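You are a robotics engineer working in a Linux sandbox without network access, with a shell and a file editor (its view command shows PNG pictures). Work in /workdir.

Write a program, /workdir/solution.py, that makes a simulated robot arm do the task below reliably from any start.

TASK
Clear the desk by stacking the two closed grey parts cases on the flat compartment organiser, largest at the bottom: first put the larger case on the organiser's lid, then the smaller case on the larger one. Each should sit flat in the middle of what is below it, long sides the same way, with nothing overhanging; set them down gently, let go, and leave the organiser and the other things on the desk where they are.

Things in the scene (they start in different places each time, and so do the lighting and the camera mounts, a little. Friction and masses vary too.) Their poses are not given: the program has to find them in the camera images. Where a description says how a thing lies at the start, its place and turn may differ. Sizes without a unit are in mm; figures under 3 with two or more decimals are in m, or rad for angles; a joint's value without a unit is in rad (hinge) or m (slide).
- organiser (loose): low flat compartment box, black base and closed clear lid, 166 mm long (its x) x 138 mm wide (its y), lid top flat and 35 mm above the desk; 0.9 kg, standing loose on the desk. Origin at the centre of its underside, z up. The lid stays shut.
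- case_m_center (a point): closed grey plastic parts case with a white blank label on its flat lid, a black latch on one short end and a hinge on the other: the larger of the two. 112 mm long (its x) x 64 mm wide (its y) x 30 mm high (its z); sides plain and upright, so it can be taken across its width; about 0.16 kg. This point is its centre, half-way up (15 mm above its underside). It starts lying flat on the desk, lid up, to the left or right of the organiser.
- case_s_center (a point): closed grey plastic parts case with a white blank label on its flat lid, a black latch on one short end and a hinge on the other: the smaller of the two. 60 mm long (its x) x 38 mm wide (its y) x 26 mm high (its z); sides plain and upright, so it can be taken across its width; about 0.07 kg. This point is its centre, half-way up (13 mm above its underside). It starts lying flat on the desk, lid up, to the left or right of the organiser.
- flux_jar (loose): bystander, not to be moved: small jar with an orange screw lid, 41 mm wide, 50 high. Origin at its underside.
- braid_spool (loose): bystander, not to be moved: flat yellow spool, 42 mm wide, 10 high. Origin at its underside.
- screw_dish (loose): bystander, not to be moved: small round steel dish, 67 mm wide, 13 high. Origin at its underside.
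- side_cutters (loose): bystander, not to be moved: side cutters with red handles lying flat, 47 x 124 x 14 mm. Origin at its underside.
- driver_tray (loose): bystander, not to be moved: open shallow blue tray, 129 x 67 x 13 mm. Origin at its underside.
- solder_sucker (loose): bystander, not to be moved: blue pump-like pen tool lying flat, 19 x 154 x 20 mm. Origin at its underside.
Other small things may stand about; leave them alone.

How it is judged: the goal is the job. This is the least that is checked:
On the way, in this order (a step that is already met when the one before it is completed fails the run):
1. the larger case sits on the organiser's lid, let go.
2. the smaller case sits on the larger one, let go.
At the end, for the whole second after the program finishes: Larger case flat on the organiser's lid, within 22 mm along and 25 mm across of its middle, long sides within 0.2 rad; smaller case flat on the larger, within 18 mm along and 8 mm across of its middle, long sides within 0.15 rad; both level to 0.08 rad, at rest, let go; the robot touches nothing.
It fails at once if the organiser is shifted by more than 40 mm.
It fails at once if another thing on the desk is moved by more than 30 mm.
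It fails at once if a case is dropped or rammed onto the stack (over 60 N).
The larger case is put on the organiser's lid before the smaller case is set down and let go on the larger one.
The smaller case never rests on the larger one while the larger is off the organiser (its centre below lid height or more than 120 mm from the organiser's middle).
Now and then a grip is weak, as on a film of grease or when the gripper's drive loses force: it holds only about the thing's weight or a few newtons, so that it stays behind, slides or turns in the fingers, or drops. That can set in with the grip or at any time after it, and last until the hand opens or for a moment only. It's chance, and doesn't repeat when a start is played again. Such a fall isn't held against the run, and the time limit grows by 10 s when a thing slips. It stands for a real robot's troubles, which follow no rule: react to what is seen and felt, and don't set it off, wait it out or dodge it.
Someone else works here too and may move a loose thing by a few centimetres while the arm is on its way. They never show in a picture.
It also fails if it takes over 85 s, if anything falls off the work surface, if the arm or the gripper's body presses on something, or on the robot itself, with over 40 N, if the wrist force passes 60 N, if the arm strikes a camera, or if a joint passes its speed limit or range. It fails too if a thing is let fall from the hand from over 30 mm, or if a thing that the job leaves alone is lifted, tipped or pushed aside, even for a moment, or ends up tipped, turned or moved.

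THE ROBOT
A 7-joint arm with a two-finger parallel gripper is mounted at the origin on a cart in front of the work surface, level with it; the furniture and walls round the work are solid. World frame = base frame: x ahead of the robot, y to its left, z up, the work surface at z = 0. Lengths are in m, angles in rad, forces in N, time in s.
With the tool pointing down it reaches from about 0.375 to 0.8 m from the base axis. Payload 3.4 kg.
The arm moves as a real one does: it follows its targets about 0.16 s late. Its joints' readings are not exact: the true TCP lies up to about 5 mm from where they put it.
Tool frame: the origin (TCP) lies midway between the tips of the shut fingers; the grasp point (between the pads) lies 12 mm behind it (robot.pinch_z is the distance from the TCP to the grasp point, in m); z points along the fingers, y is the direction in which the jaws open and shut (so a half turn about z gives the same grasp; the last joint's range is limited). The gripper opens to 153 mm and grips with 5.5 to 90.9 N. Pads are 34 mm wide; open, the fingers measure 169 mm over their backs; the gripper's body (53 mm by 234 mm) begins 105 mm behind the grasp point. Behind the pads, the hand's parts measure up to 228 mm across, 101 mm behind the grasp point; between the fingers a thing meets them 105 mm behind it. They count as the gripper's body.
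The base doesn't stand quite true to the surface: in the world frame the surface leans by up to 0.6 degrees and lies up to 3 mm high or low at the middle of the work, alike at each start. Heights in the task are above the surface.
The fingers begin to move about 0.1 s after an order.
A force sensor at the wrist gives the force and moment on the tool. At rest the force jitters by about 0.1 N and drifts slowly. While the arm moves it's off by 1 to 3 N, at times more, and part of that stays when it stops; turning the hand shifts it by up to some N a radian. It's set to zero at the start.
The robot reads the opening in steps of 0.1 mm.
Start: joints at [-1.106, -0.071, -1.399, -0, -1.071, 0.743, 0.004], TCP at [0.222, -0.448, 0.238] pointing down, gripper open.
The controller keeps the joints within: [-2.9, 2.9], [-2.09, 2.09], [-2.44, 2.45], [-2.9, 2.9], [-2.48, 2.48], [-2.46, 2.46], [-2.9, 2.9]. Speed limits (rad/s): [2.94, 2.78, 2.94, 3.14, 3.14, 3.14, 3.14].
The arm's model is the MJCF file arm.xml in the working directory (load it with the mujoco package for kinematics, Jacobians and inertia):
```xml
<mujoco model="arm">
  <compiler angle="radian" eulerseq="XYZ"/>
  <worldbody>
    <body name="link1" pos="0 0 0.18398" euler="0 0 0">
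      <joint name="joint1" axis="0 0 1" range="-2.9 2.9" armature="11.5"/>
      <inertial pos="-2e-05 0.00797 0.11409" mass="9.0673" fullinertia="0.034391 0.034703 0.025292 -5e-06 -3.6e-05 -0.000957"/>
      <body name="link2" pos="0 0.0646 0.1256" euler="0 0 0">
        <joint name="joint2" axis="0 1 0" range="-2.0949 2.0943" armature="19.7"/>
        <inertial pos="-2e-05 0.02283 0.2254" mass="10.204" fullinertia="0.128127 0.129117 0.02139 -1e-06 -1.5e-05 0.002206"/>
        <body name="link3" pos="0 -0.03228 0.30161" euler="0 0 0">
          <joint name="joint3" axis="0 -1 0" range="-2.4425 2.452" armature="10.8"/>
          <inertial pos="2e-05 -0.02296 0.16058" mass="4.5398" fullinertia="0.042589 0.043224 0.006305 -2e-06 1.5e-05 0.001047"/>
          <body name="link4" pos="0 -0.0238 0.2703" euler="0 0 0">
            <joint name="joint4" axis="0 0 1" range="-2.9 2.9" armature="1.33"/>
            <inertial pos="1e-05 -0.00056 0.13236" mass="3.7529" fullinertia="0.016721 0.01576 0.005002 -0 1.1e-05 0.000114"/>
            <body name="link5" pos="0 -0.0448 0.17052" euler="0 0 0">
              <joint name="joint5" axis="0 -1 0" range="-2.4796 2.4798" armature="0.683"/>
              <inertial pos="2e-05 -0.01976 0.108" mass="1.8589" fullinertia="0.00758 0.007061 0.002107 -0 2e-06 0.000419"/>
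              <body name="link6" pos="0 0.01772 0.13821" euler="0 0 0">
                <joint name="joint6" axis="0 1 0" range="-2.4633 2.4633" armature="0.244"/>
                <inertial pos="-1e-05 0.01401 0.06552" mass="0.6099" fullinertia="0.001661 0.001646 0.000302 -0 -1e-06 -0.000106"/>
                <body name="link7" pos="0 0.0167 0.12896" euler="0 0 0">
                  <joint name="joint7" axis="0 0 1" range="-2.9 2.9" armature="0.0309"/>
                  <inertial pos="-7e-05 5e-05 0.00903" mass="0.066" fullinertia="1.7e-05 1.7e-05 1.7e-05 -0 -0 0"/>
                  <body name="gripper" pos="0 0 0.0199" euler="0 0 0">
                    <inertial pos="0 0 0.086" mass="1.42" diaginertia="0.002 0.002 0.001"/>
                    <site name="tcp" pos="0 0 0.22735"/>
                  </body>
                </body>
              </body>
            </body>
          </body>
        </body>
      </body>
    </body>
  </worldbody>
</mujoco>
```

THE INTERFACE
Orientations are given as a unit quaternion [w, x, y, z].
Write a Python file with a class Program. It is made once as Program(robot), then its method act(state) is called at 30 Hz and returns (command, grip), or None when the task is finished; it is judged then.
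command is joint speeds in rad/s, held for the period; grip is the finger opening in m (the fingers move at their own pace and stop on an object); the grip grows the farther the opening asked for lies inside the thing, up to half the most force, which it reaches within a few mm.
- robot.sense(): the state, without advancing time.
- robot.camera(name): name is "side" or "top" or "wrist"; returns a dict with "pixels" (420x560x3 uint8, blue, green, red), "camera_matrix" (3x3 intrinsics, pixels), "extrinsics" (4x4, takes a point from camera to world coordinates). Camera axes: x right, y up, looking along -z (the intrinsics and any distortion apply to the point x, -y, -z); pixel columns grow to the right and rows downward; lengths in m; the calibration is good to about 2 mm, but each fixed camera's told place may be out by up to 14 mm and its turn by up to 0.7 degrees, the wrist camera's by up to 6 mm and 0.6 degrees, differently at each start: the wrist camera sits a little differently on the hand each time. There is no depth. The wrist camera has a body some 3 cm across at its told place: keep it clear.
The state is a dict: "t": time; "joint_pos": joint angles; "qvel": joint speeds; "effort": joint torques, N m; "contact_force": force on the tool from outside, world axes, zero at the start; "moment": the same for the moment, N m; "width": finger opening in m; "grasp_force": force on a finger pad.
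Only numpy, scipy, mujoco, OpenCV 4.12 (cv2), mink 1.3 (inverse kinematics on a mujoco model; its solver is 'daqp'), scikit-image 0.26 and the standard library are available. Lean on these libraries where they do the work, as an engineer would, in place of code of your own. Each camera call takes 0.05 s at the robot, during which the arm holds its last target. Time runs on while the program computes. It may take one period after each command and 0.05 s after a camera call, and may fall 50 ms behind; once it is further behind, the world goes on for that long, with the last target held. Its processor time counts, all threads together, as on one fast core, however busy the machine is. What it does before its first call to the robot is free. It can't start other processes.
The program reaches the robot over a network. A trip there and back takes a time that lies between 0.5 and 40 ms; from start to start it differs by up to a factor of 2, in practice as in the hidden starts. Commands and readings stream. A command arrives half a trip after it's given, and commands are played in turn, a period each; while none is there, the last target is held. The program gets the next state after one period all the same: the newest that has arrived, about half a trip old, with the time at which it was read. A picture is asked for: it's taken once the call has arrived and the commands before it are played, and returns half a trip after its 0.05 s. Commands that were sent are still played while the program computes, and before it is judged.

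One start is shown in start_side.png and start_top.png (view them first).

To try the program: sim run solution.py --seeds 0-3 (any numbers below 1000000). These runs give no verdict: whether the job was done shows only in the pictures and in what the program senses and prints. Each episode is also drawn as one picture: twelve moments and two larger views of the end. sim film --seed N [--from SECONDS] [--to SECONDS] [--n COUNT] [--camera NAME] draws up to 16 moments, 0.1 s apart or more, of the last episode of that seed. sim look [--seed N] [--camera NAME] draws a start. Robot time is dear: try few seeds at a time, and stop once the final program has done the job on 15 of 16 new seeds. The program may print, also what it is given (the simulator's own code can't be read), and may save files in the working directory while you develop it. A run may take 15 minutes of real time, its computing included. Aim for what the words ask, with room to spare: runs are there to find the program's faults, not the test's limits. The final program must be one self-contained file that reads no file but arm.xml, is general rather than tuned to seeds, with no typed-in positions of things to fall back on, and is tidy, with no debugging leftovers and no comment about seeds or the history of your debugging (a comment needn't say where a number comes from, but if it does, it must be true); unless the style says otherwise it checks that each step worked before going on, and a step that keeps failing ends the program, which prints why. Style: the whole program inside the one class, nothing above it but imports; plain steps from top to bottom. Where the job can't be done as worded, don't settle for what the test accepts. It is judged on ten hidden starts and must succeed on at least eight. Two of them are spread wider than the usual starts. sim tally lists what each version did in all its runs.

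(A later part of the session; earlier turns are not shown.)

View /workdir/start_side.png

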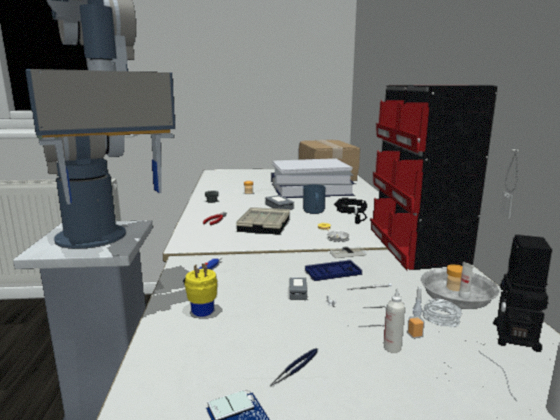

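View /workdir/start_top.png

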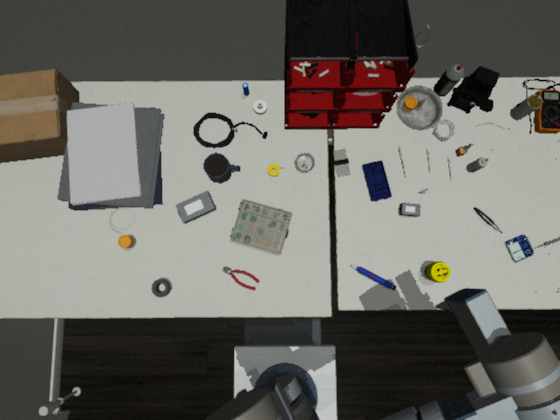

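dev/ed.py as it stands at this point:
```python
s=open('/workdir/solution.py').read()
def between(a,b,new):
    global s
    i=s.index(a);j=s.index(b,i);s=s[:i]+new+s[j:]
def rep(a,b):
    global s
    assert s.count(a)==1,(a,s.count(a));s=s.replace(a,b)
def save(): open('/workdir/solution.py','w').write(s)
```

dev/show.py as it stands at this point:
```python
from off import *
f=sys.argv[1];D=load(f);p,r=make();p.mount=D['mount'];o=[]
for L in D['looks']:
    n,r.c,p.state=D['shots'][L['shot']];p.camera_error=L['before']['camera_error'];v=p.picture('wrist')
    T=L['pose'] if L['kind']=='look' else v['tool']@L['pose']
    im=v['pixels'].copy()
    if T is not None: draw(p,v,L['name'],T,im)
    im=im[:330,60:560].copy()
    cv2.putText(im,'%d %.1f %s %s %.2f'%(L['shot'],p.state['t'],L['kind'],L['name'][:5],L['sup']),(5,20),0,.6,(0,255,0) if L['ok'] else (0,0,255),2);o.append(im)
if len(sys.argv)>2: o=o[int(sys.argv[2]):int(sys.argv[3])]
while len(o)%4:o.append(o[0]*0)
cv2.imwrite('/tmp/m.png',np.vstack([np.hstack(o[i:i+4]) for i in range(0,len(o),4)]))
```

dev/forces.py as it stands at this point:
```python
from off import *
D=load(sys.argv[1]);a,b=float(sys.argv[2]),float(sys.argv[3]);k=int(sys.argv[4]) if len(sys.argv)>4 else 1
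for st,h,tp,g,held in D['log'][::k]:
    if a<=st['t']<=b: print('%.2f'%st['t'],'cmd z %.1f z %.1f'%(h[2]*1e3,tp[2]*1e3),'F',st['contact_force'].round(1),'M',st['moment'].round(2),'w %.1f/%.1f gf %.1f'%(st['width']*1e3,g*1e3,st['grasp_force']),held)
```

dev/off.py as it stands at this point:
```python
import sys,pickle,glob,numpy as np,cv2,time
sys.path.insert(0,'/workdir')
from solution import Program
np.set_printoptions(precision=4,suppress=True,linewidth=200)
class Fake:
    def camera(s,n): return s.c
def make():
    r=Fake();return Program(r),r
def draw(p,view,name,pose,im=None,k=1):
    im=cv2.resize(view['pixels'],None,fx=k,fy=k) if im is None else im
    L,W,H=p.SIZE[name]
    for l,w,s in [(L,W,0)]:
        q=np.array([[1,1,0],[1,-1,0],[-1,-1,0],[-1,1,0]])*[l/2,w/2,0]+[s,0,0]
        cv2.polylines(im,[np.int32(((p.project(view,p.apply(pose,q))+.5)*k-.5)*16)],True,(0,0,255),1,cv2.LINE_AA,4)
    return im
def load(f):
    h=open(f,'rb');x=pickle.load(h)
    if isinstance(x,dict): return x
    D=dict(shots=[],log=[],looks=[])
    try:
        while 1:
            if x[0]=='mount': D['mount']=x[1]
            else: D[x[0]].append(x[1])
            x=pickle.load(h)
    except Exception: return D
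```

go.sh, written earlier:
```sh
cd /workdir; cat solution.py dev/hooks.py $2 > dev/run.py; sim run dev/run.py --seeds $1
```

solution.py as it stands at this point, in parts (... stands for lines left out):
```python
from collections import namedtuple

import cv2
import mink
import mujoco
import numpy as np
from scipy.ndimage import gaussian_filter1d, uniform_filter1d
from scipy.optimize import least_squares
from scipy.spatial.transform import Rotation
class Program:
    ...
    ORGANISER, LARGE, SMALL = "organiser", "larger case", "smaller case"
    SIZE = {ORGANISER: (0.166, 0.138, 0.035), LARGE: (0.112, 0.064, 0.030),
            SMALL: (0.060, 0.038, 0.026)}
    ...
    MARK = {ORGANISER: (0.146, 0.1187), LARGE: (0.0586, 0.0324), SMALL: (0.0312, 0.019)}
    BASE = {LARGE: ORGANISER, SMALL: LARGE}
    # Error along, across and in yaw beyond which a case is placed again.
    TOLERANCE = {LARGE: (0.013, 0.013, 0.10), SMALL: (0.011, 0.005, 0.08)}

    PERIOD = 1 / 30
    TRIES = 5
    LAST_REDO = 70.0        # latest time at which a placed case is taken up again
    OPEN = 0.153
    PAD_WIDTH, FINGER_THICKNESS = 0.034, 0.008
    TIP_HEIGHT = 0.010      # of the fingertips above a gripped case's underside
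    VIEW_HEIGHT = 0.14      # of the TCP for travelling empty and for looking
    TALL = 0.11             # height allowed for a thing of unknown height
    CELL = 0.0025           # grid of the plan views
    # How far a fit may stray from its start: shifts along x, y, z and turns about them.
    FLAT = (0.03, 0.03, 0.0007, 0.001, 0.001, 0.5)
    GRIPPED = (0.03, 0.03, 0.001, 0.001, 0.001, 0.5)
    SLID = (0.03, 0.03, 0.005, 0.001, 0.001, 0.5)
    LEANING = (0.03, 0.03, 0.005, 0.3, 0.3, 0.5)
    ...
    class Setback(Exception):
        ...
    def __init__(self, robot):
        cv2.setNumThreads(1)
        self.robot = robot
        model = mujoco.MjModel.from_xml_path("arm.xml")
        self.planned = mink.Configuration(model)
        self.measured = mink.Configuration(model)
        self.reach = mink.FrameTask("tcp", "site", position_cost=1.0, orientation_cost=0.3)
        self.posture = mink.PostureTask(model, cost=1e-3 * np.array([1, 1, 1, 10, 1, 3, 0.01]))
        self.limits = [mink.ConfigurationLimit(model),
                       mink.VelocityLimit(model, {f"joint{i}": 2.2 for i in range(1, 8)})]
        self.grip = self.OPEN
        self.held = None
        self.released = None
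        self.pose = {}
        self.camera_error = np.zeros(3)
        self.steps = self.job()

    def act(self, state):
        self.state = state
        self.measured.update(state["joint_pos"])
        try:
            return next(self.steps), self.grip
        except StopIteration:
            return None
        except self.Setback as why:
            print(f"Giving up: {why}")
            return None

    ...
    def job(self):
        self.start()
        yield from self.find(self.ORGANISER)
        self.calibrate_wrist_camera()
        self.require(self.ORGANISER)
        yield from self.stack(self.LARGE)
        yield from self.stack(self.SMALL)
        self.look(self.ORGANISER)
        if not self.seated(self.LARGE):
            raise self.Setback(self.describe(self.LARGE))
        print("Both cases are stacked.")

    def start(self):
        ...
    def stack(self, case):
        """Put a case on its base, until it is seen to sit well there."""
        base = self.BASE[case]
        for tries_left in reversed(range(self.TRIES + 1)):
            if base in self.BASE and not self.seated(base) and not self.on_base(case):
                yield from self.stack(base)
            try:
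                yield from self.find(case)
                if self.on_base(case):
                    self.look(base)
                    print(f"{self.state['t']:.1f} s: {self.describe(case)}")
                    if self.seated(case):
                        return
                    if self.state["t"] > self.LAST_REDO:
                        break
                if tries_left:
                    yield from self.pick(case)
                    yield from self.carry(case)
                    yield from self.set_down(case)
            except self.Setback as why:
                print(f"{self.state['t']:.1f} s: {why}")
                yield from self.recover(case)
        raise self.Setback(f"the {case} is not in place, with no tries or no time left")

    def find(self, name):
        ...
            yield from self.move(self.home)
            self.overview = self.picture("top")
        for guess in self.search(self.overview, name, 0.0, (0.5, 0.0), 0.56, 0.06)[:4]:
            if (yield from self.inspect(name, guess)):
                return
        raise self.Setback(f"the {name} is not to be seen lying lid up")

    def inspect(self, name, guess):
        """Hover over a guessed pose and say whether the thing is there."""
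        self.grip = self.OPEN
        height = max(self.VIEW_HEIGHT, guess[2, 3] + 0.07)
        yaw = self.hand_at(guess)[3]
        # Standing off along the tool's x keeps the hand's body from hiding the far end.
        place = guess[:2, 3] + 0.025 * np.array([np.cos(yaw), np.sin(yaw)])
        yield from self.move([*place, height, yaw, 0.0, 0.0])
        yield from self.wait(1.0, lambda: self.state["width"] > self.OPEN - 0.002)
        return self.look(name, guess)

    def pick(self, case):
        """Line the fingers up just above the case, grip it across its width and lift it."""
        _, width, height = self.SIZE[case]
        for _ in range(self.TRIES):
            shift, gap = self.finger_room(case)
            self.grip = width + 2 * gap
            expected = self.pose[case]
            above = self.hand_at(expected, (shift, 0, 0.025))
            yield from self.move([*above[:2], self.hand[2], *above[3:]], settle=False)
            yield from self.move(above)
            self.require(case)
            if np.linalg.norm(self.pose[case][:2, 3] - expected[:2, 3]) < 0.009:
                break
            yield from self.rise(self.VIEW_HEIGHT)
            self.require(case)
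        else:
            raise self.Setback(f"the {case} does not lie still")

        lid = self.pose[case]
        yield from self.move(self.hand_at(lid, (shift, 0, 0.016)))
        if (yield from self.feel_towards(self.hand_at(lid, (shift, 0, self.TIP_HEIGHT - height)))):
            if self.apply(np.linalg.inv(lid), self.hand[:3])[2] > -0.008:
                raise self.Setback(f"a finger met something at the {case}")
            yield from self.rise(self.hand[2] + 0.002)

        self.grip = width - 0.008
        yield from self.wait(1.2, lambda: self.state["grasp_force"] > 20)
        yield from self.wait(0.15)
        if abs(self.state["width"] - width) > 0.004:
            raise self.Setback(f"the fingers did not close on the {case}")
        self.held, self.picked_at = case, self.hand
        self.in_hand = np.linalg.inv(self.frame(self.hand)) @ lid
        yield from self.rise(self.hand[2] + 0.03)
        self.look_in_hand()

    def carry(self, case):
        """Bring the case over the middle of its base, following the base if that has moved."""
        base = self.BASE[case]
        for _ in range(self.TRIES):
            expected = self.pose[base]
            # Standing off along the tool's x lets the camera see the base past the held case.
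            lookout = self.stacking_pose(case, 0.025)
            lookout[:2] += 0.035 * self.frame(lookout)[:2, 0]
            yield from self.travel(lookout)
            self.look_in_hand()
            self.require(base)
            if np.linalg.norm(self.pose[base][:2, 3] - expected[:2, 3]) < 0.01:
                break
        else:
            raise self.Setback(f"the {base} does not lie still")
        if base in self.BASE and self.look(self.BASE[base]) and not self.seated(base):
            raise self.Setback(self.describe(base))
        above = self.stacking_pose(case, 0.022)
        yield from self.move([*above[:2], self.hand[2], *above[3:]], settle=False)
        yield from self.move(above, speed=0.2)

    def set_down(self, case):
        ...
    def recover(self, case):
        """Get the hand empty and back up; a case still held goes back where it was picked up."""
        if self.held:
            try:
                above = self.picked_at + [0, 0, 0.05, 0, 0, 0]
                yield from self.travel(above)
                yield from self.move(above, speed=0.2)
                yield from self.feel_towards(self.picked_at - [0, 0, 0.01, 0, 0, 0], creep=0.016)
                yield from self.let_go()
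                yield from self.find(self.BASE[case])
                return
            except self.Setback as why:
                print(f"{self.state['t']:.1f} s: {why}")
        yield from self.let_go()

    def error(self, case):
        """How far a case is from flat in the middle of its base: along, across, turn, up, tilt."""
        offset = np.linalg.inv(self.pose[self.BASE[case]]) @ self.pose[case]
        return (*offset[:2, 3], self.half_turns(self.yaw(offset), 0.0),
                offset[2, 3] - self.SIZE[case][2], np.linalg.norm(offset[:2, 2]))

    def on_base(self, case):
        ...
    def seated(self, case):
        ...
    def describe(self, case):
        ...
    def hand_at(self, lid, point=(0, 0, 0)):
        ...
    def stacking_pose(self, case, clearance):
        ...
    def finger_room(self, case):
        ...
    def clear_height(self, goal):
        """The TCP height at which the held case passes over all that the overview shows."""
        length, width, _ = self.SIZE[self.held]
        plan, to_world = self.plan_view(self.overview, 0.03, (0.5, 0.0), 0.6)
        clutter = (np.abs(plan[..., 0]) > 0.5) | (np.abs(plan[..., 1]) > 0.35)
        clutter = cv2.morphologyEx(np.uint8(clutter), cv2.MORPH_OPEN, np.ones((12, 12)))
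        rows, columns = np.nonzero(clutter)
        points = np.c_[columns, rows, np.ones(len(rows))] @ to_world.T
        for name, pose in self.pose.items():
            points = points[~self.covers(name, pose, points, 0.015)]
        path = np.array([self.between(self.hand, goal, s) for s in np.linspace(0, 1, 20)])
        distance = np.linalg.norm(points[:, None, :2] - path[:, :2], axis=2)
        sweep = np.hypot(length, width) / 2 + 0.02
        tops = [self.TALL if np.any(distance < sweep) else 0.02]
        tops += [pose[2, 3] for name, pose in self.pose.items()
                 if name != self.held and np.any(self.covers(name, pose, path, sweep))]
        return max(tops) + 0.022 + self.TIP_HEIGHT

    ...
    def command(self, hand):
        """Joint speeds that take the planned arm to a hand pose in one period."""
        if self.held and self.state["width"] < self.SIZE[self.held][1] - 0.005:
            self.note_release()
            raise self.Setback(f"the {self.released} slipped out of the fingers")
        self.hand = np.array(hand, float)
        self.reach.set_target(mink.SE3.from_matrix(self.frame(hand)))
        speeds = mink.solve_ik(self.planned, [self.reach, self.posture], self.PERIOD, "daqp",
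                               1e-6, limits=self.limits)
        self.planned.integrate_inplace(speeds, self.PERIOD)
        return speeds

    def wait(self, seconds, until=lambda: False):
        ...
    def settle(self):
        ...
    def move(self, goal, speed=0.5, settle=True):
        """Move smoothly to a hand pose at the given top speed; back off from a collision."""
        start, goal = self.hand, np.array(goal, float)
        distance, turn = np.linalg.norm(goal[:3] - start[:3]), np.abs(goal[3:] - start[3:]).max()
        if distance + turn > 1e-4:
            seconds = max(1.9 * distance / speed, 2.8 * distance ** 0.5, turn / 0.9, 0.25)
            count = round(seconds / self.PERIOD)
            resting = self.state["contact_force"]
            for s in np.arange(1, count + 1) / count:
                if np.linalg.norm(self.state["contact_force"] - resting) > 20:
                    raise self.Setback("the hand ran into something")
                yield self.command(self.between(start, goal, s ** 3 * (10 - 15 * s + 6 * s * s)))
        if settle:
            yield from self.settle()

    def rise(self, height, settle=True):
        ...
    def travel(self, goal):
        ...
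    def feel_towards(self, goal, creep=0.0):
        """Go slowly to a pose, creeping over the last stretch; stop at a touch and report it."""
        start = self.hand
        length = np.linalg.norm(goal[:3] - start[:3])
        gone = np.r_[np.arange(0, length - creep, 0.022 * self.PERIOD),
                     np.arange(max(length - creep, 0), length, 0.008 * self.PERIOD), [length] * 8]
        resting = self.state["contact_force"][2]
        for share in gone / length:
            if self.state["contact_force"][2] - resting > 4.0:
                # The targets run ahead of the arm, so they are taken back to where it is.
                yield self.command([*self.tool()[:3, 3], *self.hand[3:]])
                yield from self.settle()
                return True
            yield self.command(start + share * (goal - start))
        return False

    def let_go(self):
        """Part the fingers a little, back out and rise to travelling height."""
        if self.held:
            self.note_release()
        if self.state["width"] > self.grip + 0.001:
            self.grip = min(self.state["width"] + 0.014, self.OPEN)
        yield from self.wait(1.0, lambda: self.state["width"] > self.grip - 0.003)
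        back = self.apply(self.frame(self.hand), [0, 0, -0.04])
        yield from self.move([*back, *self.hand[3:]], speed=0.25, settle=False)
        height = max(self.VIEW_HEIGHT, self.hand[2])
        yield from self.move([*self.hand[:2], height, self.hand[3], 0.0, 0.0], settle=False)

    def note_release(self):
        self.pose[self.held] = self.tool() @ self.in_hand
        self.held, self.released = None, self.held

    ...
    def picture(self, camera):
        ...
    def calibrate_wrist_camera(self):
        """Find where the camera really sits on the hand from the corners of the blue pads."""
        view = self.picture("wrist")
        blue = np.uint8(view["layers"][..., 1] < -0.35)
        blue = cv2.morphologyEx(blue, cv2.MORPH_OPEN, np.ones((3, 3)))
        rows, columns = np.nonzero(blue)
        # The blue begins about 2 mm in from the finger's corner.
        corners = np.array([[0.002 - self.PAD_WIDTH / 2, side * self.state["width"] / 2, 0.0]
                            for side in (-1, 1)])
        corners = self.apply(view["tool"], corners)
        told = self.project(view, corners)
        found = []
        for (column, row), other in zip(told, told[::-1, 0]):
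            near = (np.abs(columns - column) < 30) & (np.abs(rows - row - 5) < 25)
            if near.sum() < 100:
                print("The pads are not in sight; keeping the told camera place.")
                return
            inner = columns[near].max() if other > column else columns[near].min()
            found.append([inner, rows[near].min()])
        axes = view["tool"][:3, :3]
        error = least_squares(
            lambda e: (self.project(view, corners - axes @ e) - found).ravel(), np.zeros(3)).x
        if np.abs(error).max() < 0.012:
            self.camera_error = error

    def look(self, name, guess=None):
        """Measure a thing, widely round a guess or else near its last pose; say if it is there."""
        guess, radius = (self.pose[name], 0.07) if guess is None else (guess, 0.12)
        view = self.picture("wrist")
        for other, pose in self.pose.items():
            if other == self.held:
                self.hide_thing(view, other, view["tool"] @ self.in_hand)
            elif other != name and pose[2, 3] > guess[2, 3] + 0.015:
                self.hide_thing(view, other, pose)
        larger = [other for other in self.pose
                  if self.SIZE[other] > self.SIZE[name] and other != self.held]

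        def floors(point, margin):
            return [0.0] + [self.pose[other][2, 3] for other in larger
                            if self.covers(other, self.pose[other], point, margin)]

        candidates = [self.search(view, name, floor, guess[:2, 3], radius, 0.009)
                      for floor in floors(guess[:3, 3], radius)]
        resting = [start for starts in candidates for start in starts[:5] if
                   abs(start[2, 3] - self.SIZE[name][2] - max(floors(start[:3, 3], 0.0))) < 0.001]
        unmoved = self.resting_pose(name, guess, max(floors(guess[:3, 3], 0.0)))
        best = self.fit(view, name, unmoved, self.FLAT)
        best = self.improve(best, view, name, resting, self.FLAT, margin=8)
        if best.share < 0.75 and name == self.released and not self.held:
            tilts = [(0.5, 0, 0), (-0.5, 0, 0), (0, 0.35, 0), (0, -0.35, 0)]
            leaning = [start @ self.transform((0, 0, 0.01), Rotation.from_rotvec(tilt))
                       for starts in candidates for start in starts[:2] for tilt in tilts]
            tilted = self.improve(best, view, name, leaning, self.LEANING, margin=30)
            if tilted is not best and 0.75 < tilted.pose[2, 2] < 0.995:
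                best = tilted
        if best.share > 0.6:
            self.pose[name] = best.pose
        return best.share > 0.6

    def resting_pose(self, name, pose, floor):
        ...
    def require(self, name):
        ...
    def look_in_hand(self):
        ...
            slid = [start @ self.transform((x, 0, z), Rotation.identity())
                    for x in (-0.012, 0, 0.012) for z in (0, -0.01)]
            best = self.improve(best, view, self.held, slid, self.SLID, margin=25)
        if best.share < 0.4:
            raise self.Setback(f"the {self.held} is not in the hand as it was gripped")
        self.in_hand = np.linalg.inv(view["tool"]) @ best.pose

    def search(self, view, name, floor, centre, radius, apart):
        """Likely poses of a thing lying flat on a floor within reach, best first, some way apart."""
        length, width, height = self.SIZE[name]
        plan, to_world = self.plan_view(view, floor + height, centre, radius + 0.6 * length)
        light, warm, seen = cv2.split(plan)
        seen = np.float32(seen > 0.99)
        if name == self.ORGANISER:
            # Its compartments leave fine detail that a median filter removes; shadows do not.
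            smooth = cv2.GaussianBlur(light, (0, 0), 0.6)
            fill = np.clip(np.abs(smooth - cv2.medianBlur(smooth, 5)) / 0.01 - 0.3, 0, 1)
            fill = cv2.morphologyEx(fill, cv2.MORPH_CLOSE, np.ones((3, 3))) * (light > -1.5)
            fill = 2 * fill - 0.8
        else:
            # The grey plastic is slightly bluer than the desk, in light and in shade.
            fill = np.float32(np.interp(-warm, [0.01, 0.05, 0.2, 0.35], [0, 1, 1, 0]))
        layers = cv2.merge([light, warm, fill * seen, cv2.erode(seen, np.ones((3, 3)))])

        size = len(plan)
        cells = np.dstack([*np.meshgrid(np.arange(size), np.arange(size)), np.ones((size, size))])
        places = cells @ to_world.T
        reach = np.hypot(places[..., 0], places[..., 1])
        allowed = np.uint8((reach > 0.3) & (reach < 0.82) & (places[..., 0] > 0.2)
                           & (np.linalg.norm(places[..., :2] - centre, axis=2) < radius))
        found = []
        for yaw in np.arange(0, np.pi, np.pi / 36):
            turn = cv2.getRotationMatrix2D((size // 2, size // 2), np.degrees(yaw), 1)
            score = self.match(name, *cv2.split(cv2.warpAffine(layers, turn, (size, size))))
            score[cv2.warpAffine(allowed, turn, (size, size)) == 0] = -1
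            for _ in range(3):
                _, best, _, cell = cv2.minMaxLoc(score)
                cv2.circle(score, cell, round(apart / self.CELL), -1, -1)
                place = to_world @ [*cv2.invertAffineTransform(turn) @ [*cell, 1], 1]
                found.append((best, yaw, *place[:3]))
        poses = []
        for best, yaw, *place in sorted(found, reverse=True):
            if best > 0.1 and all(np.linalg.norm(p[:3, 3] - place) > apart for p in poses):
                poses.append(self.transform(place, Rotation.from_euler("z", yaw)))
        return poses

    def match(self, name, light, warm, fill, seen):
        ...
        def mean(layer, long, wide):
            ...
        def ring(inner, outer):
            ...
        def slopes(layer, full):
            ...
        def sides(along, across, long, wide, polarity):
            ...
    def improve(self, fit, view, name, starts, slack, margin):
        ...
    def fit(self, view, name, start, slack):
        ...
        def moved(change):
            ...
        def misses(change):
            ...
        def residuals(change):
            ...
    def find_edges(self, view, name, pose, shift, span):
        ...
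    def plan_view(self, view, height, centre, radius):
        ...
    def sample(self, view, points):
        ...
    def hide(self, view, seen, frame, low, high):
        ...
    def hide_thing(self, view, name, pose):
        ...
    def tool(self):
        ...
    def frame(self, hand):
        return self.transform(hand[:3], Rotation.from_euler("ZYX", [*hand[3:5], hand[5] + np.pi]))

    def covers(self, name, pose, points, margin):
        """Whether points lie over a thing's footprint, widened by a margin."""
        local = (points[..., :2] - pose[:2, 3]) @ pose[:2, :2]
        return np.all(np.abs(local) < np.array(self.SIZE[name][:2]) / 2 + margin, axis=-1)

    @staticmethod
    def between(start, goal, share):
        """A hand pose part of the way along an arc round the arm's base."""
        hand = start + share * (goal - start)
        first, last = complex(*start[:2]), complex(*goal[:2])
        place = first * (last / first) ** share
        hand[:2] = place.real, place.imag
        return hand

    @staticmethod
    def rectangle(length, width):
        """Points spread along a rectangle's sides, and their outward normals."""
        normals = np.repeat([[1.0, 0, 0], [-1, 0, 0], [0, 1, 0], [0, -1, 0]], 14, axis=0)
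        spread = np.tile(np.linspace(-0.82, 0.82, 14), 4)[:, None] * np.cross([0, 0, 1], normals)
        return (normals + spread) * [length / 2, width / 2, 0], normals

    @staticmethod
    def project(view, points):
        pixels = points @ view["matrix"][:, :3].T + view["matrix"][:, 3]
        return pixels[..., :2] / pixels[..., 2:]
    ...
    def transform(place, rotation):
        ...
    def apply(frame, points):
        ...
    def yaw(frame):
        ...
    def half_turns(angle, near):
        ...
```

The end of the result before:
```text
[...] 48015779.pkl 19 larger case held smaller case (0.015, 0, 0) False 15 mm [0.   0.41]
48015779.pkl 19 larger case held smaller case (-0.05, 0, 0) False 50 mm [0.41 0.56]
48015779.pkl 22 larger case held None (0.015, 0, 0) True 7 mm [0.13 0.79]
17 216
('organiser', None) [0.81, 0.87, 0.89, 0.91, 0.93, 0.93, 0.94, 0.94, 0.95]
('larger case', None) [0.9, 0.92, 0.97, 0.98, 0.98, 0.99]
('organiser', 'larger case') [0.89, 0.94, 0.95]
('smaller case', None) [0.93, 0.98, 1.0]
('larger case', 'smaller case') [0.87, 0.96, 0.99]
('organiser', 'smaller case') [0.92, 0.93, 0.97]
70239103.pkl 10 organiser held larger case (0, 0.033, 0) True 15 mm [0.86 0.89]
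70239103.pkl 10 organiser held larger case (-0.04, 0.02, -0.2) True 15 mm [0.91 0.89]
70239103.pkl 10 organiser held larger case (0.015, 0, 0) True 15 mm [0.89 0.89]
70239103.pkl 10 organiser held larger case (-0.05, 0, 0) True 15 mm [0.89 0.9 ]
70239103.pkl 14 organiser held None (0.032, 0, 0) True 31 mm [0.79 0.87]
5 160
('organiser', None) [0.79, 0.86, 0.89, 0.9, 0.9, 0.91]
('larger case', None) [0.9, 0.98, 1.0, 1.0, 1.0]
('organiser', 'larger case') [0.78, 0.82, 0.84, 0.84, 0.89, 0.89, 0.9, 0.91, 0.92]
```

```bash
cd /workdir; python - <<'E'
import sys; sys.path.insert(0,'dev')
from ed import *
between("        candidates = [self.search","        if best.share < 0.75 and name",'''        unmoved = self.resting_pose(name, guess, max(floors(guess[:3, 3], 0.0)))
        best = self.fit(view, name, unmoved, self.FLAT)
        # The held case hides much, so then a good fit at the old place is not second-guessed.
        if self.held and best.share > 0.75 and self.apart(best.pose, unmoved) < 0.005:
            self.pose[name] = best.pose
            return True
        candidates = [self.search(view, name, floor, guess[:2, 3], radius, 0.009)
                      for floor in floors(guess[:3, 3], radius)]
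        resting = [start for starts in candidates for start in starts[:5] if
                   abs(start[2, 3] - self.SIZE[name][2] - max(floors(start[:3, 3], 0.0))) < 0.001]
        best = self.improve(best, view, name, resting, self.FLAT, margin=8)
''')
rep("np.linalg.norm(self.pose[case][:2, 3] - expected[:2, 3])","self.apart(self.pose[case], expected)")
rep("np.linalg.norm(self.pose[base][:2, 3] - expected[:2, 3])","self.apart(self.pose[base], expected)")
rep("    @staticmethod\n    def yaw(",'''    @staticmethod
    def apart(pose, other):
        return np.linalg.norm(pose[:2, 3] - other[:2, 3])

    @staticmethod
    def yaw(''')
rep("radius, apart):","radius, spacing):");rep("round(apart / self.CELL)","round(spacing / self.CELL)");rep("> apart for p","> spacing for p")
save()
E
cat > dev/lean.py <<'E'
Hooked = Program
class Program(Hooked):
    done = ()
    def set_down(s, case):
        if case in s.done or case not in OFF:
            yield from super().set_down(case); return
        s.done += (case,)
        g = s.stacking_pose(case, 0.022)
        O = s.pose[s.ORGANISER]; d = O[:2,:2] @ OFF[case]
        if d[1]*SIDE < 0: d = -d
        g[:2] = O[:2,3] + d
        yield from s.move(g)
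        if case == s.SMALL:
            g[2] -= 0.03; yield from s.move(g)
        yield from s.feel_towards(g - [0,0,.03,0,0,0], creep=.015)
        yield from s.let_go()
E
(echo; cat dev/lean.py; echo 'OFF={Base.LARGE:(0.097,0)};SIDE=-1') > dev/l1.py; (echo; cat dev/lean.py; echo 'OFF={Base.LARGE:(0,0.076),Base.SMALL:(0.088,0.0)};SIDE=1') > dev/l2.py; touch dev/verbose; bash dev/go.sh 203 dev/l2.py; bash dev/go.sh 201 dev/l1.py; rm dev/verbose
```

```text
seed 203: stopped at 85.00 s: out of time (85.0 s, 13.47 s of it while the program computed)
  peaks (forces smoothed over 0.04 s; joint_speed as a share of its limit): {'wrist_N': 12.69, 'joint_speed': 0.6}; upsets: ['case_m was moved 23 mm at 4.7 s']
  printed:
    data/r1799220632236702464.pkl
      2.9 look organiser True [0.35 0.9 ] [496.6 -43.6  32. ] 1.565 [-0. -0.]
    cam [-0.5  1.1 -7.1]
      2.9 look organiser True [0.9 0.9] [497.7 -44.1  36.8] 1.568 [ 0. -0.]
      5.6 look larger case True [0.96 0.96] [506.9 264.7  31.3] 1.696 [0. 0.]
      7.4 look larger case True [0.99 0.99] [506.1 265.   31.3] 1.702 [0. 0.]
      11.3 hand larger case True [0.96] [  0.3  -0.4 -20.7] -0.000 [ 0. -0.]
      13.6 hand larger case True [0.98] [  0.2  -0.3 -21.1] 0.004 [ 0. -0.]
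      13.6 look organiser True [0.91] [496.9 -44.4  36.3] 1.566 [-0.  0.]
      touch 17.5 s, -4.3 mm vs expected
      19.6 look larger case False [0.22 0.22 0.22] [420.7 -43.8  69. ] 1.566 [ 0. -0.]
      25.2 look larger case False [0.1 0.1 0.1] [420.7 -43.8  69. ] 1.566 [ 0. -0.]
      27.4 look larger case False [0.09 0.09 0.09] [420.7 -43.8  69. ] 1.566 [ 0. -0.]
      29.8 look larger case False [0.19 0.19 0.19] [420.7 -43.8  69. ] 1.566 [ 0. -0.]
      31.7 look larger case False [0.13 0.13 0.13] [420.7 -43.8  69. ] 1.566 [ 0. -0.]
    31.7 s: the larger case is not to be seen lying lid up
      34.5 look larger case False [0.3 0.3 0.3] [420.7 -43.8  69. ] 1.566 [ 0. -0.]
      41.2 look larger case False [0.08 0.08 0.08] [420.7 -43.8  69. ] 1.566 [ 0. -0.]
      43.8 look larger case False [0.33 0.33 0.33] [420.7 -43.8  69. ] 1.566 [ 0. -0.]
      45.8 look larger case False [0.16 0.16 0.16] [420.7 -43.8  69. ] 1.566 [ 0. -0.]
      47.9 look larger case False [0.09 0.09 0.09] [420.7 -43.8  69. ] 1.566 [ 0. -0.]
    47.9 s: the larger case is not to be seen lying lid up
      51.0 look larger case False [0.3 0.3 0.3] [420.7 -43.8  69. ] 1.566 [ 0. -0.]
      57.7 look larger case False [0.17 0.17 0.17] [420.7 -43.8  69. ] 1.566 [ 0. -0.]
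      60.7 look larger case False [0.4 0.4 0.4] [420.7 -43.8  69. ] 1.566 [ 0. -0.]
      63.0 look larger case False [0.09 0.09 0.09] [420.7 -43.8  69. ] 1.566 [ 0. -0.]
      65.4 look larger case False [0.06 0.06 0.06] [420.7 -43.8  69. ] 1.566 [ 0. -0.]
    65.4 s: the larger case is not to be seen lying lid up
      67.9 look larger case False [0.22 0.22 0.22] [420.7 -43.8  69. ] 1.566 [ 0. -0.]
      73.7 look larger case False [0.16 0.16 0.16] [420.7 -43.8  69. ] 1.566 [ 0. -0.]
      76.2 look larger case False [0.14 0.14 0.14] [420.7 -43.8  69. ] 1.566 [ 0. -0.]
      78.3 look larger case False [0.07 0.07 0.07] [420.7 -43.8  69. ] 1.566 [ 0. -0.]
      80.4 look larger case False [0.15 0.15 0.15] [420.7 -43.8  69. ] 1.566 [ 0. -0.]
    80.4 s: the larger case is not to be seen lying lid up
      83.6 look larger case False [0.3 0.3 0.3] [420.7 -43.8  69. ] 1.566 [ 0. -0.]
seed 203 drawn, picture: /workdir/pics/film_21_203.png
1 run
seed 201: ran (22.62 s, 2.33 s of it while the program computed)
  peaks (forces smoothed over 0.04 s; joint_speed as a share of its limit): {'wrist_N': 11.72, 'joint_speed': 0.8}
  printed:
    data/r1799220735058682375.pkl
      3.0 look organiser True [0.63 0.96] [434.4 120.8  34. ] 0.634 [ 0. -0.]
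    cam [ 0.3 -0.3 -2.5]
      3.0 look organiser True [0.96 0.96] [434.4 120.3  35.8] 0.634 [-0. -0.]
      5.6 look larger case True [1. 1.] [480.  359.7  30.9] 1.813 [-0.  0.]
      7.3 look larger case True [0.75 0.75] [478.7 360.   30.3] 1.812 [-0. -0.]
      11.2 hand larger case True [0.82] [ -1.2   0.  -20.3] -3.134 [0. 0.]
      13.7 hand larger case True [0.94] [ -0.9   0.  -20.4] -3.137 [0. 0.]
      13.7 look organiser True [0.97] [433.7 120.2  36. ] 0.636 [ 0. -0.]
      touch 17.7 s, -5.8 mm vs expected
      20.0 look larger case True [0.56 0.56 1.  ] [344.8  52.7  52.9] 0.645 [ 0.46 -0.02]
    21.3 s: the hand ran into something
    Giving up: the hand ran into something
seed 201 drawn, picture: /workdir/pics/film_22_201.png
1 run
```

```bash
cd /workdir; python dev/show.py data/r1799220632236702464.pkl 6 10; cp /tmp/m.png /tmp/a.png; python dev/show.py data/r1799220735058682375.pkl 4 8; python -c "
import cv2,numpy as np
cv2.imwrite('/tmp/m.png',np.vstack([cv2.imread('/tmp/a.png'),cv2.imread('/tmp/m.png')]))"; python dev/forces.py data/r1799220735058682375.pkl 19.8 23
```

View /tmp/m.png

```text
19.82 cmd z 140.0 z 140.2 F [-0.1 -0.1  0.2] M [ 0.02 -0.   -0.  ] w 152.8/153.0 gf 0.0 None
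19.85 cmd z 140.0 z 140.2 F [-0.1  0.2  0.3] M [ 0.02 -0.01  0.  ] w 152.8/153.0 gf 0.0 None
19.88 cmd z 140.0 z 140.2 F [0.1 0.2 0.1] M [ 0.02 -0.01  0.  ] w 152.8/153.0 gf 0.0 None
19.92 cmd z 140.0 z 140.1 F [0.1 0.1 0.3] M [ 0.02 -0.01  0.01] w 152.8/153.0 gf 0.0 None
19.95 cmd z 140.0 z 140.0 F [-0.1  0.1  0.1] M [ 0.02 -0.   -0.  ] w 152.8/153.0 gf 0.0 None
19.98 cmd z 140.0 z 140.0 F [-0.2  0.  -0.1] M [ 0.02 -0.01  0.  ] w 152.8/84.0 gf 0.0 None
20.68 cmd z 140.0 z 140.1 F [-0.   0.   0.1] M [ 0.02 -0.01 -0.01] w 152.8/84.0 gf 0.0 None
20.72 cmd z 140.0 z 140.2 F [ 0.1 -0.1  0.1] M [ 0.02 -0.01  0.  ] w 152.8/84.0 gf 0.0 None
20.75 cmd z 140.0 z 140.2 F [ 0.2 -0.   0.1] M [-0.   -0.01 -0.01] w 152.8/84.0 gf 0.0 None
20.78 cmd z 140.0 z 140.4 F [0.5 0.  0.2] M [ 0.02 -0.04  0.  ] w 150.3/84.0 gf 0.0 None
20.82 cmd z 140.0 z 140.6 F [ 0.9  0.3 -0.5] M [ 0.03 -0.03 -0.01] w 145.3/84.0 gf 0.0 None
20.85 cmd z 140.0 z 140.8 F [0.9 0.7 0. ] M [ 0.05 -0.05 -0.  ] w 139.2/84.0 gf 0.0 None
20.88 cmd z 140.0 z 141.1 F [1.7 0.4 0.4] M [ 0.07 -0.1  -0.01] w 132.3/84.0 gf 0.0 None
20.92 cmd z 140.0 z 141.5 F [2.5 0.7 1. ] M [ 0.06 -0.12 -0.  ] w 125.2/84.0 gf 0.0 None
20.95 cmd z 140.0 z 141.6 F [1.9 1.4 0.4] M [ 0.04 -0.14 -0.01] w 118.0/84.0 gf 0.0 None
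20.98 cmd z 140.0 z 141.3 F [ 2.3  1.6 -1.6] M [-0.02 -0.07 -0.  ] w 110.7/84.0 gf 0.0 None
21.02 cmd z 140.0 z 140.7 F [ 1.1  0.6 -1.7] M [-0.1   0.09 -0.01] w 103.3/84.0 gf 0.0 None
21.05 cmd z 140.0 z 140.1 F [ 0.8 -0.4  0.8] M [-0.17  0.25  0.01] w 96.0/84.0 gf 0.0 None
21.08 cmd z 140.0 z 139.8 F [ 0.1 -2.1 -1.4] M [-0.22  0.38  0.02] w 90.0/84.0 gf 0.0 None
21.12 cmd z 140.0 z 139.7 F [-1.5  0.  -0.3] M [-0.23  0.47  0.03] w 87.0/84.0 gf 0.0 None
21.15 cmd z 140.0 z 139.4 F [-0.6 -0.1 -0.3] M [-0.24  0.48  0.03] w 85.5/84.0 gf 0.0 None
21.18 cmd z 139.9 z 138.8 F [-0.6 -0.3  0.2] M [-0.26  0.52  0.03] w 84.7/84.0 gf 0.0 None
21.22 cmd z 139.5 z 137.9 F [-0.4  0.7 -0.5] M [-0.29  0.61  0.06] w 84.3/84.0 gf 0.0 None
21.25 cmd z 138.5 z 137.5 F [-1.6 -0.8 -1.5] M [-0.34  0.63  0.03] w 84.1/84.0 gf 0.0 None
21.28 cmd z 138.6 z 137.8 F [  2.7  -1.4 -25.8] M [-1.03  1.1  -0.18] w 84.1/84.0 gf 0.0 None
21.32 cmd z 138.6 z 140.5 F [ 1.6 -1.9  2.3] M [-0.53  0.27 -0.15] w 84.0/84.0 gf 0.0 None
```

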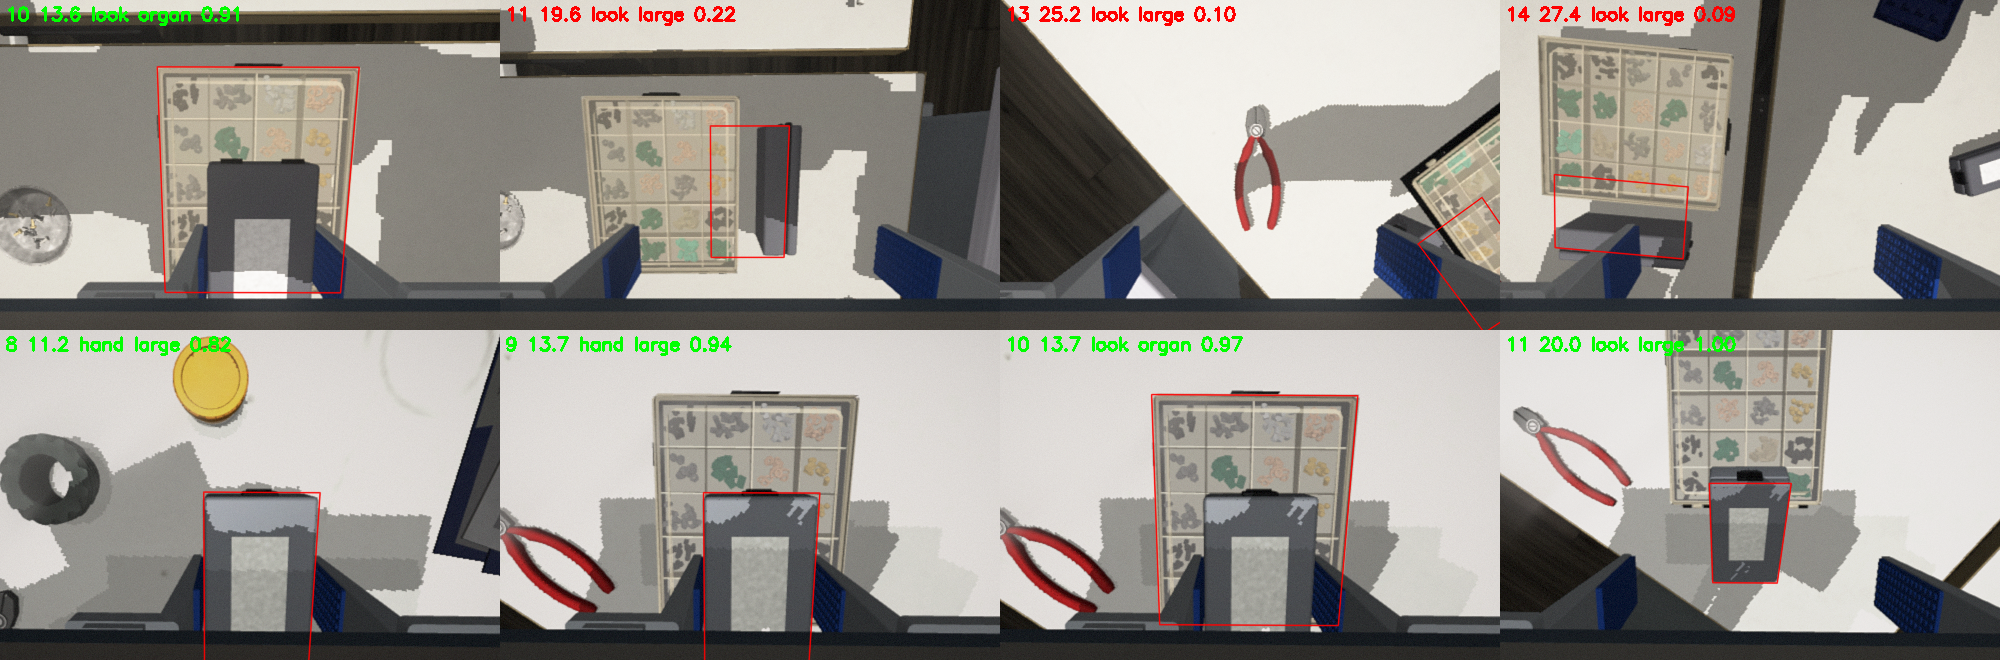

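```bash
cd /workdir; cat > dev/j.py <<'E'
from off import *
D=load('data/r1799220735058682375.pkl')
for st,h,tp,g,held in D['log'][-22:]: print('%.2f'%st['t'],h.round(3),st['joint_pos'].round(2),st['qvel'].round(1),st['effort'].round(0))
Q=np.array([l[0]['joint_pos'] for f in glob.glob('data/r17992197*')+glob.glob('data/r17992199*') for l in load(f)['log']]);print(Q.min(0),Q.max(0))
E
python dev/j.py; sim film --seed 201 --from 20.5 --to 21.6 --n 4
```

```text
19.95 [0.336 0.048 0.14  3.778 0.    0.   ] [ 0.15 -0.65 -2.05 -0.   -1.06  0.68 -0.49] [-0.  0.  0.  0. -0. -0. -0.] [ 1. -4. 43. -1.  2. -1. -0.]
19.98 [0.336 0.048 0.14  3.778 0.001 0.   ] [ 0.15 -0.65 -2.05 -0.   -1.06  0.68 -0.49] [ 0.  0.  0.  0. -0. -0. -0.] [ 2. -4. 43. -1.  2. -0. -0.]
20.68 [0.336 0.048 0.14  3.778 0.008 0.   ] [ 0.15 -0.65 -2.05 -0.   -1.06  0.68 -0.49] [-0. -0. -0. -0.  0.  0.  0.] [  3. -10.  42.  -1.   2.  -1.  -0.]
20.72 [0.336 0.048 0.14  3.779 0.024 0.001] [ 0.15 -0.65 -2.05 -0.   -1.06  0.68 -0.49] [-0. -0.  0. -0.  0. -0. -0.] [  2. -12.  41.  -1.   2.  -1.  -0.]
20.75 [0.336 0.048 0.14  3.779 0.05  0.002] [ 0.15 -0.65 -2.05 -0.   -1.06  0.68 -0.49] [-0. -0. -0.  0.  0. -0. -0.] [ -5. -28.  35.   0.   2.  -1.  -0.]
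20.78 [0.336 0.048 0.14  3.78  0.087 0.004] [ 0.15 -0.65 -2.05  0.   -1.06  0.68 -0.49] [-0.  -0.1 -0.   0.   0.  -0.  -0.1] [-17. -64.  22.   1.   3.  -1.  -0.]
20.82 [0.336 0.048 0.14  3.78  0.133 0.006] [ 0.15 -0.65 -2.05  0.   -1.06  0.68 -0.49] [-0.1 -0.2 -0.1  0.1  0.  -0.1 -0.1] [ -31. -117.    3.    2.    4.   -1.   -0.]
20.85 [0.336 0.047 0.14  3.781 0.185 0.008] [ 0.14 -0.66 -2.06  0.01 -1.06  0.67 -0.5 ] [-0.2 -0.5 -0.3  0.2  0.1 -0.1 -0.3] [ -47. -174.  -17.    3.    4.   -1.   -0.]
20.88 [0.336 0.047 0.14  3.782 0.241 0.011] [ 0.13 -0.68 -2.07  0.01 -1.06  0.67 -0.51] [-0.4 -0.8 -0.5  0.3  0.1 -0.1 -0.4] [ -65. -221.  -33.    4.    3.   -1.   -0.]
20.92 [0.336 0.047 0.14  3.783 0.297 0.013] [ 0.12 -0.72 -2.09  0.03 -1.05  0.66 -0.53] [-0.6 -1.2 -0.7  0.4 -0.  -0.3 -0.6] [ -83. -232.  -35.    5.   -0.   -1.   -0.]
20.95 [0.336 0.047 0.14  3.784 0.349 0.016] [ 0.09 -0.76 -2.12  0.04 -1.06  0.65 -0.55] [-0.9 -1.5 -0.9  0.6 -0.2 -0.5 -0.8] [-101. -205.  -22.    6.   -4.   -2.   -0.]
20.98 [0.335 0.047 0.14  3.785 0.395 0.018] [ 0.06 -0.82 -2.16  0.07 -1.07  0.63 -0.59] [-1.2 -1.8 -1.1  0.8 -0.5 -0.7 -1.1] [-111. -157.   -4.    7.   -4.   -2.   -0.]
21.02 [0.335 0.046 0.14  3.786 0.432 0.019] [ 0.01 -0.88 -2.19  0.1  -1.09  0.61 -0.63] [-1.5 -2.  -1.2  1.  -0.7 -0.8 -1.3] [-105. -104.   12.    7.   -1.   -1.   -0.]
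21.05 [0.335 0.046 0.14  3.786 0.458 0.021] [-0.04 -0.95 -2.23  0.14 -1.12  0.58 -0.67] [-1.7 -2.1 -1.2  1.2 -0.8 -0.7 -1.4] [-87. -58.  23.   6.   3.  -0.  -0.]
21.08 [0.335 0.046 0.14  3.786 0.474 0.021] [-0.1  -1.02 -2.28  0.18 -1.14  0.56 -0.72] [-1.9 -2.2 -1.3  1.3 -0.7 -0.5 -1.4] [-65. -24.  29.   5.   6.   0.  -0.]
21.12 [0.335 0.046 0.14  3.786 0.481 0.022] [-0.17 -1.1  -2.32  0.22 -1.16  0.54 -0.77] [-2.1 -2.2 -1.2  1.3 -0.7 -0.4 -1.5] [-45.  76.  56.   3.   2.  -2.  -0.]
21.15 [0.335 0.046 0.14  3.786 0.482 0.022] [-0.24 -1.17 -2.36  0.26 -1.19  0.53 -0.82] [-2.1 -1.9 -1.1  1.3 -0.8 -0.5 -1.5] [-30. 203.  92.   2.   0.  -3.  -0.]
21.18 [0.335 0.046 0.14  3.786 0.482 0.022] [-0.31 -1.22 -2.39  0.31 -1.22  0.51 -0.87] [-2.1 -1.5 -0.9  1.3 -1.  -0.6 -1.5] [  7. 279. 116.  -1.   2.  -2.  -0.]
21.22 [0.335 0.046 0.14  3.786 0.482 0.022] [-0.38 -1.27 -2.42  0.35 -1.25  0.49 -0.92] [-2.  -1.  -0.6  1.1 -0.9 -0.6 -1.3] [ 80. 282. 121.  -5.   7.  -1.  -0.]
21.25 [0.335 0.046 0.138 3.786 0.482 0.022] [-0.44 -1.29 -2.43  0.38 -1.28  0.48 -0.96] [-1.6 -0.6 -0.4  0.8 -0.7 -0.4 -1. ] [134. 233. 111.  -7.   8.  -1.   0.]
21.28 [0.335 0.046 0.139 3.786 0.482 0.022] [-0.49 -1.31 -2.44  0.4  -1.3   0.46 -0.98] [-1.2 -0.3  0.   0.6 -0.5 -0.2 -0.7] [144. 168.  91.  -5.   8.  -1.  -0.]
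21.32 [0.335 0.046 0.139 3.786 0.482 0.022] [-0.52 -1.32 -2.44  0.42 -1.31  0.45 -1.01] [-0.8 -0.1  0.   0.4 -0.4 -0.3 -0.5] [125. 112.  25.  -2.   5.  -1.  -0.]
[-1.1064 -0.4497 -2.0161 -0.1573 -1.1185  0.6629 -1.5137] [ 0.6486  0.7516 -0.6737  0.0006 -0.6391  0.8972  2.0049]
picture: /workdir/pics/part_0_201.png
```

```bash
cd /workdir; python - <<'E'
import sys; sys.path.insert(0,'dev')
from ed import *
rep("    LAST_REDO = 70.0        # latest time at which a placed case is taken up again\n","")
rep("        self.released = None\n","        self.released = None\n        self.last_pick_time = 72.0      # leaves time to finish one more pick and place\n")
rep('''            self.note_release()
            raise self.Setback''','''            self.note_release()
            self.last_pick_time += 10.0
            raise self.Setback''')
between("        for tries_left in","    def inspect",'''        for tries in count():
            if base in self.BASE and not self.seated(base) and not self.on_base(case):
                yield from self.stack(base)
            yield from self.find(case)
            if self.on_base(case):
                self.look(base)
                self.say(self.describe(case))
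                if self.seated(case):
                    return
            if tries == self.TRIES or self.state["t"] > self.last_pick_time:
                raise self.Setback(f"the {case} is not in place, with no tries or no time left")
            try:
                yield from self.pick(case)
                yield from self.carry(case)
                yield from self.set_down(case)
            except self.Setback as why:
                self.say(why)
                yield from self.recover(case)

    def find(self, name):
        """Hover over a thing and measure it: where it was last seen, else by a new overview."""
        for guess in [self.pose[name]] if name in self.pose else self.guesses(name):
            if (yield from self.inspect(name, guess)):
                return
        yield from self.move(self.home)
        self.overview = self.picture("top")
        for guess in self.guesses(name):
            if (yield from self.inspect(name, guess)):
                return
        raise self.Setback(f"the {name} is not to be seen lying lid up")

    def guesses(self, name):
        return self.search(self.overview, name, 0.0, *self.WORK_AREA, spacing=0.06)[:3]

''')
rep("from collections import namedtuple\n","from collections import namedtuple\nfrom itertools import count\n")
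rep("            count = round(seconds / self.PERIOD)\n","            periods = round(seconds / self.PERIOD)\n")
rep("np.arange(1, count + 1) / count","np.arange(1, periods + 1) / periods")
rep("    CELL = ","    WORK_AREA = ((0.5, 0.0), 0.6)   # centre and radius of a disc that holds the arm's reach\n    CELL = ")
rep("0.03, (0.5, 0.0), 0.6)","0.03, *self.WORK_AREA)")
rep('''                print(f"{self.state['t']:.1f} s: {why}")
        yield from self.let_go()
''','''                self.say(why)
        yield from self.let_go()
''')
rep('''picked up."""
        if self.held:
            try:
''','''picked up."""
        if self.held:
            try:
                yield from self.settle()
''')
rep("    def error(self","""    def say(self, message):
        print(f"{self.state['t']:.1f} s: {message}")

    def error(self""")
rep('print(f"Giving up: {why}")','self.say(f"giving up: {why}")')
rep('print("Both cases are stacked.")','self.say("both cases are stacked")')
rep('print("The pads are not in sight; keeping the told camera place.")','self.say("the pads are not in sight, so the camera\'s told place is kept")')
rep("        distance, turn = np.linalg.norm(goal[:3] - start[:3]), np.abs(goal[3:] - start[3:]).max()\n","""        if np.linalg.norm(self.apply(self.frame(goal), [0, 0, -0.25])[:2]) < 0.28:
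            raise self.Setback("the wrist would have to come too close to the arm's base")
        distance = np.linalg.norm(goal[:3] - start[:3])
        turn = np.max(np.abs(goal[3:] - start[3:]) * [1, 3, 3])
""")
rep("        back = self.apply(","        yield from self.settle()\n        back = self.apply(")
save()
E
(echo; cat dev/lean.py; echo 'OFF={Base.LARGE:(0.097,0),Base.SMALL:(0.087,0)};SIDE=1') > dev/l1.py; touch dev/verbose; bash dev/go.sh 203 dev/l1.py; rm dev/verbose
```

```text
seed 203: ran (79.43 s, 7.78 s of it while the program computed)
  peaks (forces smoothed over 0.04 s; joint_speed as a share of its limit): {'wrist_N': 44.6, 'joint_speed': 0.45}; upsets: ['case_m was moved 23 mm at 4.9 s']
  printed:
    data/r1799220827781373169.pkl
      3.1 look organiser True [0.34 0.91] [496.6 -43.6  32.1] 1.565 [-0. -0.]
    cam [-0.5  1.1 -7.1]
      3.1 look organiser True [0.9 0.9] [497.7 -44.1  36.7] 1.569 [ 0. -0.]
      5.8 look larger case True [0.96 0.96] [506.9 264.7  31.2] 1.695 [0. 0.]
      7.5 look larger case True [0.98 0.98] [506.2 265.1  31.4] 1.698 [0. 0.]
    11.1 s: the larger case slipped out of the fingers
      13.3 look larger case True [0.97 0.97] [506.6 264.7  31.2] 1.694 [0. 0.]
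      15.1 look larger case True [0.99 0.99] [505.9 264.5  31.5] 1.701 [ 0. -0.]
      19.0 hand larger case True [0.98] [  0.5  -0.4 -20.7] -0.001 [ 0. -0.]
      21.4 hand larger case True [0.99] [  0.8  -0.3 -21.1] 0.003 [0. 0.]
      21.4 look organiser True [0.94] [496.9 -44.5  36.3] 1.566 [-0.  0.]
      touch 25.3 s, -4.9 mm vs expected
      27.6 look larger case True [0.37 0.37 1.  ] [498.5  67.   56.3] 1.558 [-0.5  -0.01]
      30.9 look larger case True [0.47 0.47 0.99] [497.   70.3  57.8] 1.562 [-0.52 -0.06]
      35.3 hand larger case True [0.98] [ -0.1   0.6 -19.9] 0.001 [0. 0.]
      high carry
      38.2 hand larger case True [1.] [  0.1   0.5 -19.9] 0.000 [0. 0.]
      38.2 look organiser True [0.84] [497.8 -44.7  35.2] 1.565 [-0. -0.]
      touch 40.9 s, 9.7 mm vs expected
      43.2 look larger case True [0.98 0.98] [497.6 -44.4  67.2] 1.560 [0. 0.]
      43.2 look organiser True [0.9 0.9] [497.6 -44.4  36.2] 1.570 [ 0. -0.]
    43.2 s: the larger case lies 0.0 mm along, -0.1 mm across and -0.010 rad from the middle of the organiser
      46.0 look smaller case True [0.43 0.93] [ 487.4 -387.8   27.3] 1.995 [ 0. -0.]
      47.9 look smaller case True [0.95 0.95] [ 485.4 -386.2   27.5] 1.994 [ 0. -0.]
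      51.7 hand smaller case True [0.92] [ -0.   -0.8 -17.1] 0.021 [ 0. -0.]
      high carry
      55.1 hand smaller case True [0.93] [  2.2  -0.7 -18. ] 0.012 [ 0. -0.]
      55.1 look larger case True [1.] [497.5 -44.6  66.8] 1.559 [-0.  0.]
      55.1 look organiser True [0.87] [497.5 -44.6  35.8] 1.570 [ 0. -0.]
      touch 61.4 s, -13.1 mm vs expected
    61.9 s: the hand ran into something
      64.3 look smaller case False [0.2 0.2 0.2] [496.7  45.2  56.7] 1.558 [0. 0.]
      71.6 look smaller case False [0.29 0.29 0.29] [496.7  45.2  56.7] 1.558 [0. 0.]
      74.4 look smaller case False [0.07 0.07 0.07] [496.7  45.2  56.7] 1.558 [0. 0.]
      77.2 look smaller case False [0. 0. 0.] [496.7  45.2  56.7] 1.558 [0. 0.]
    77.2 s: giving up: the smaller case is not to be seen lying lid up
seed 203 drawn, picture: /workdir/pics/film_23_203.png
1 run
```

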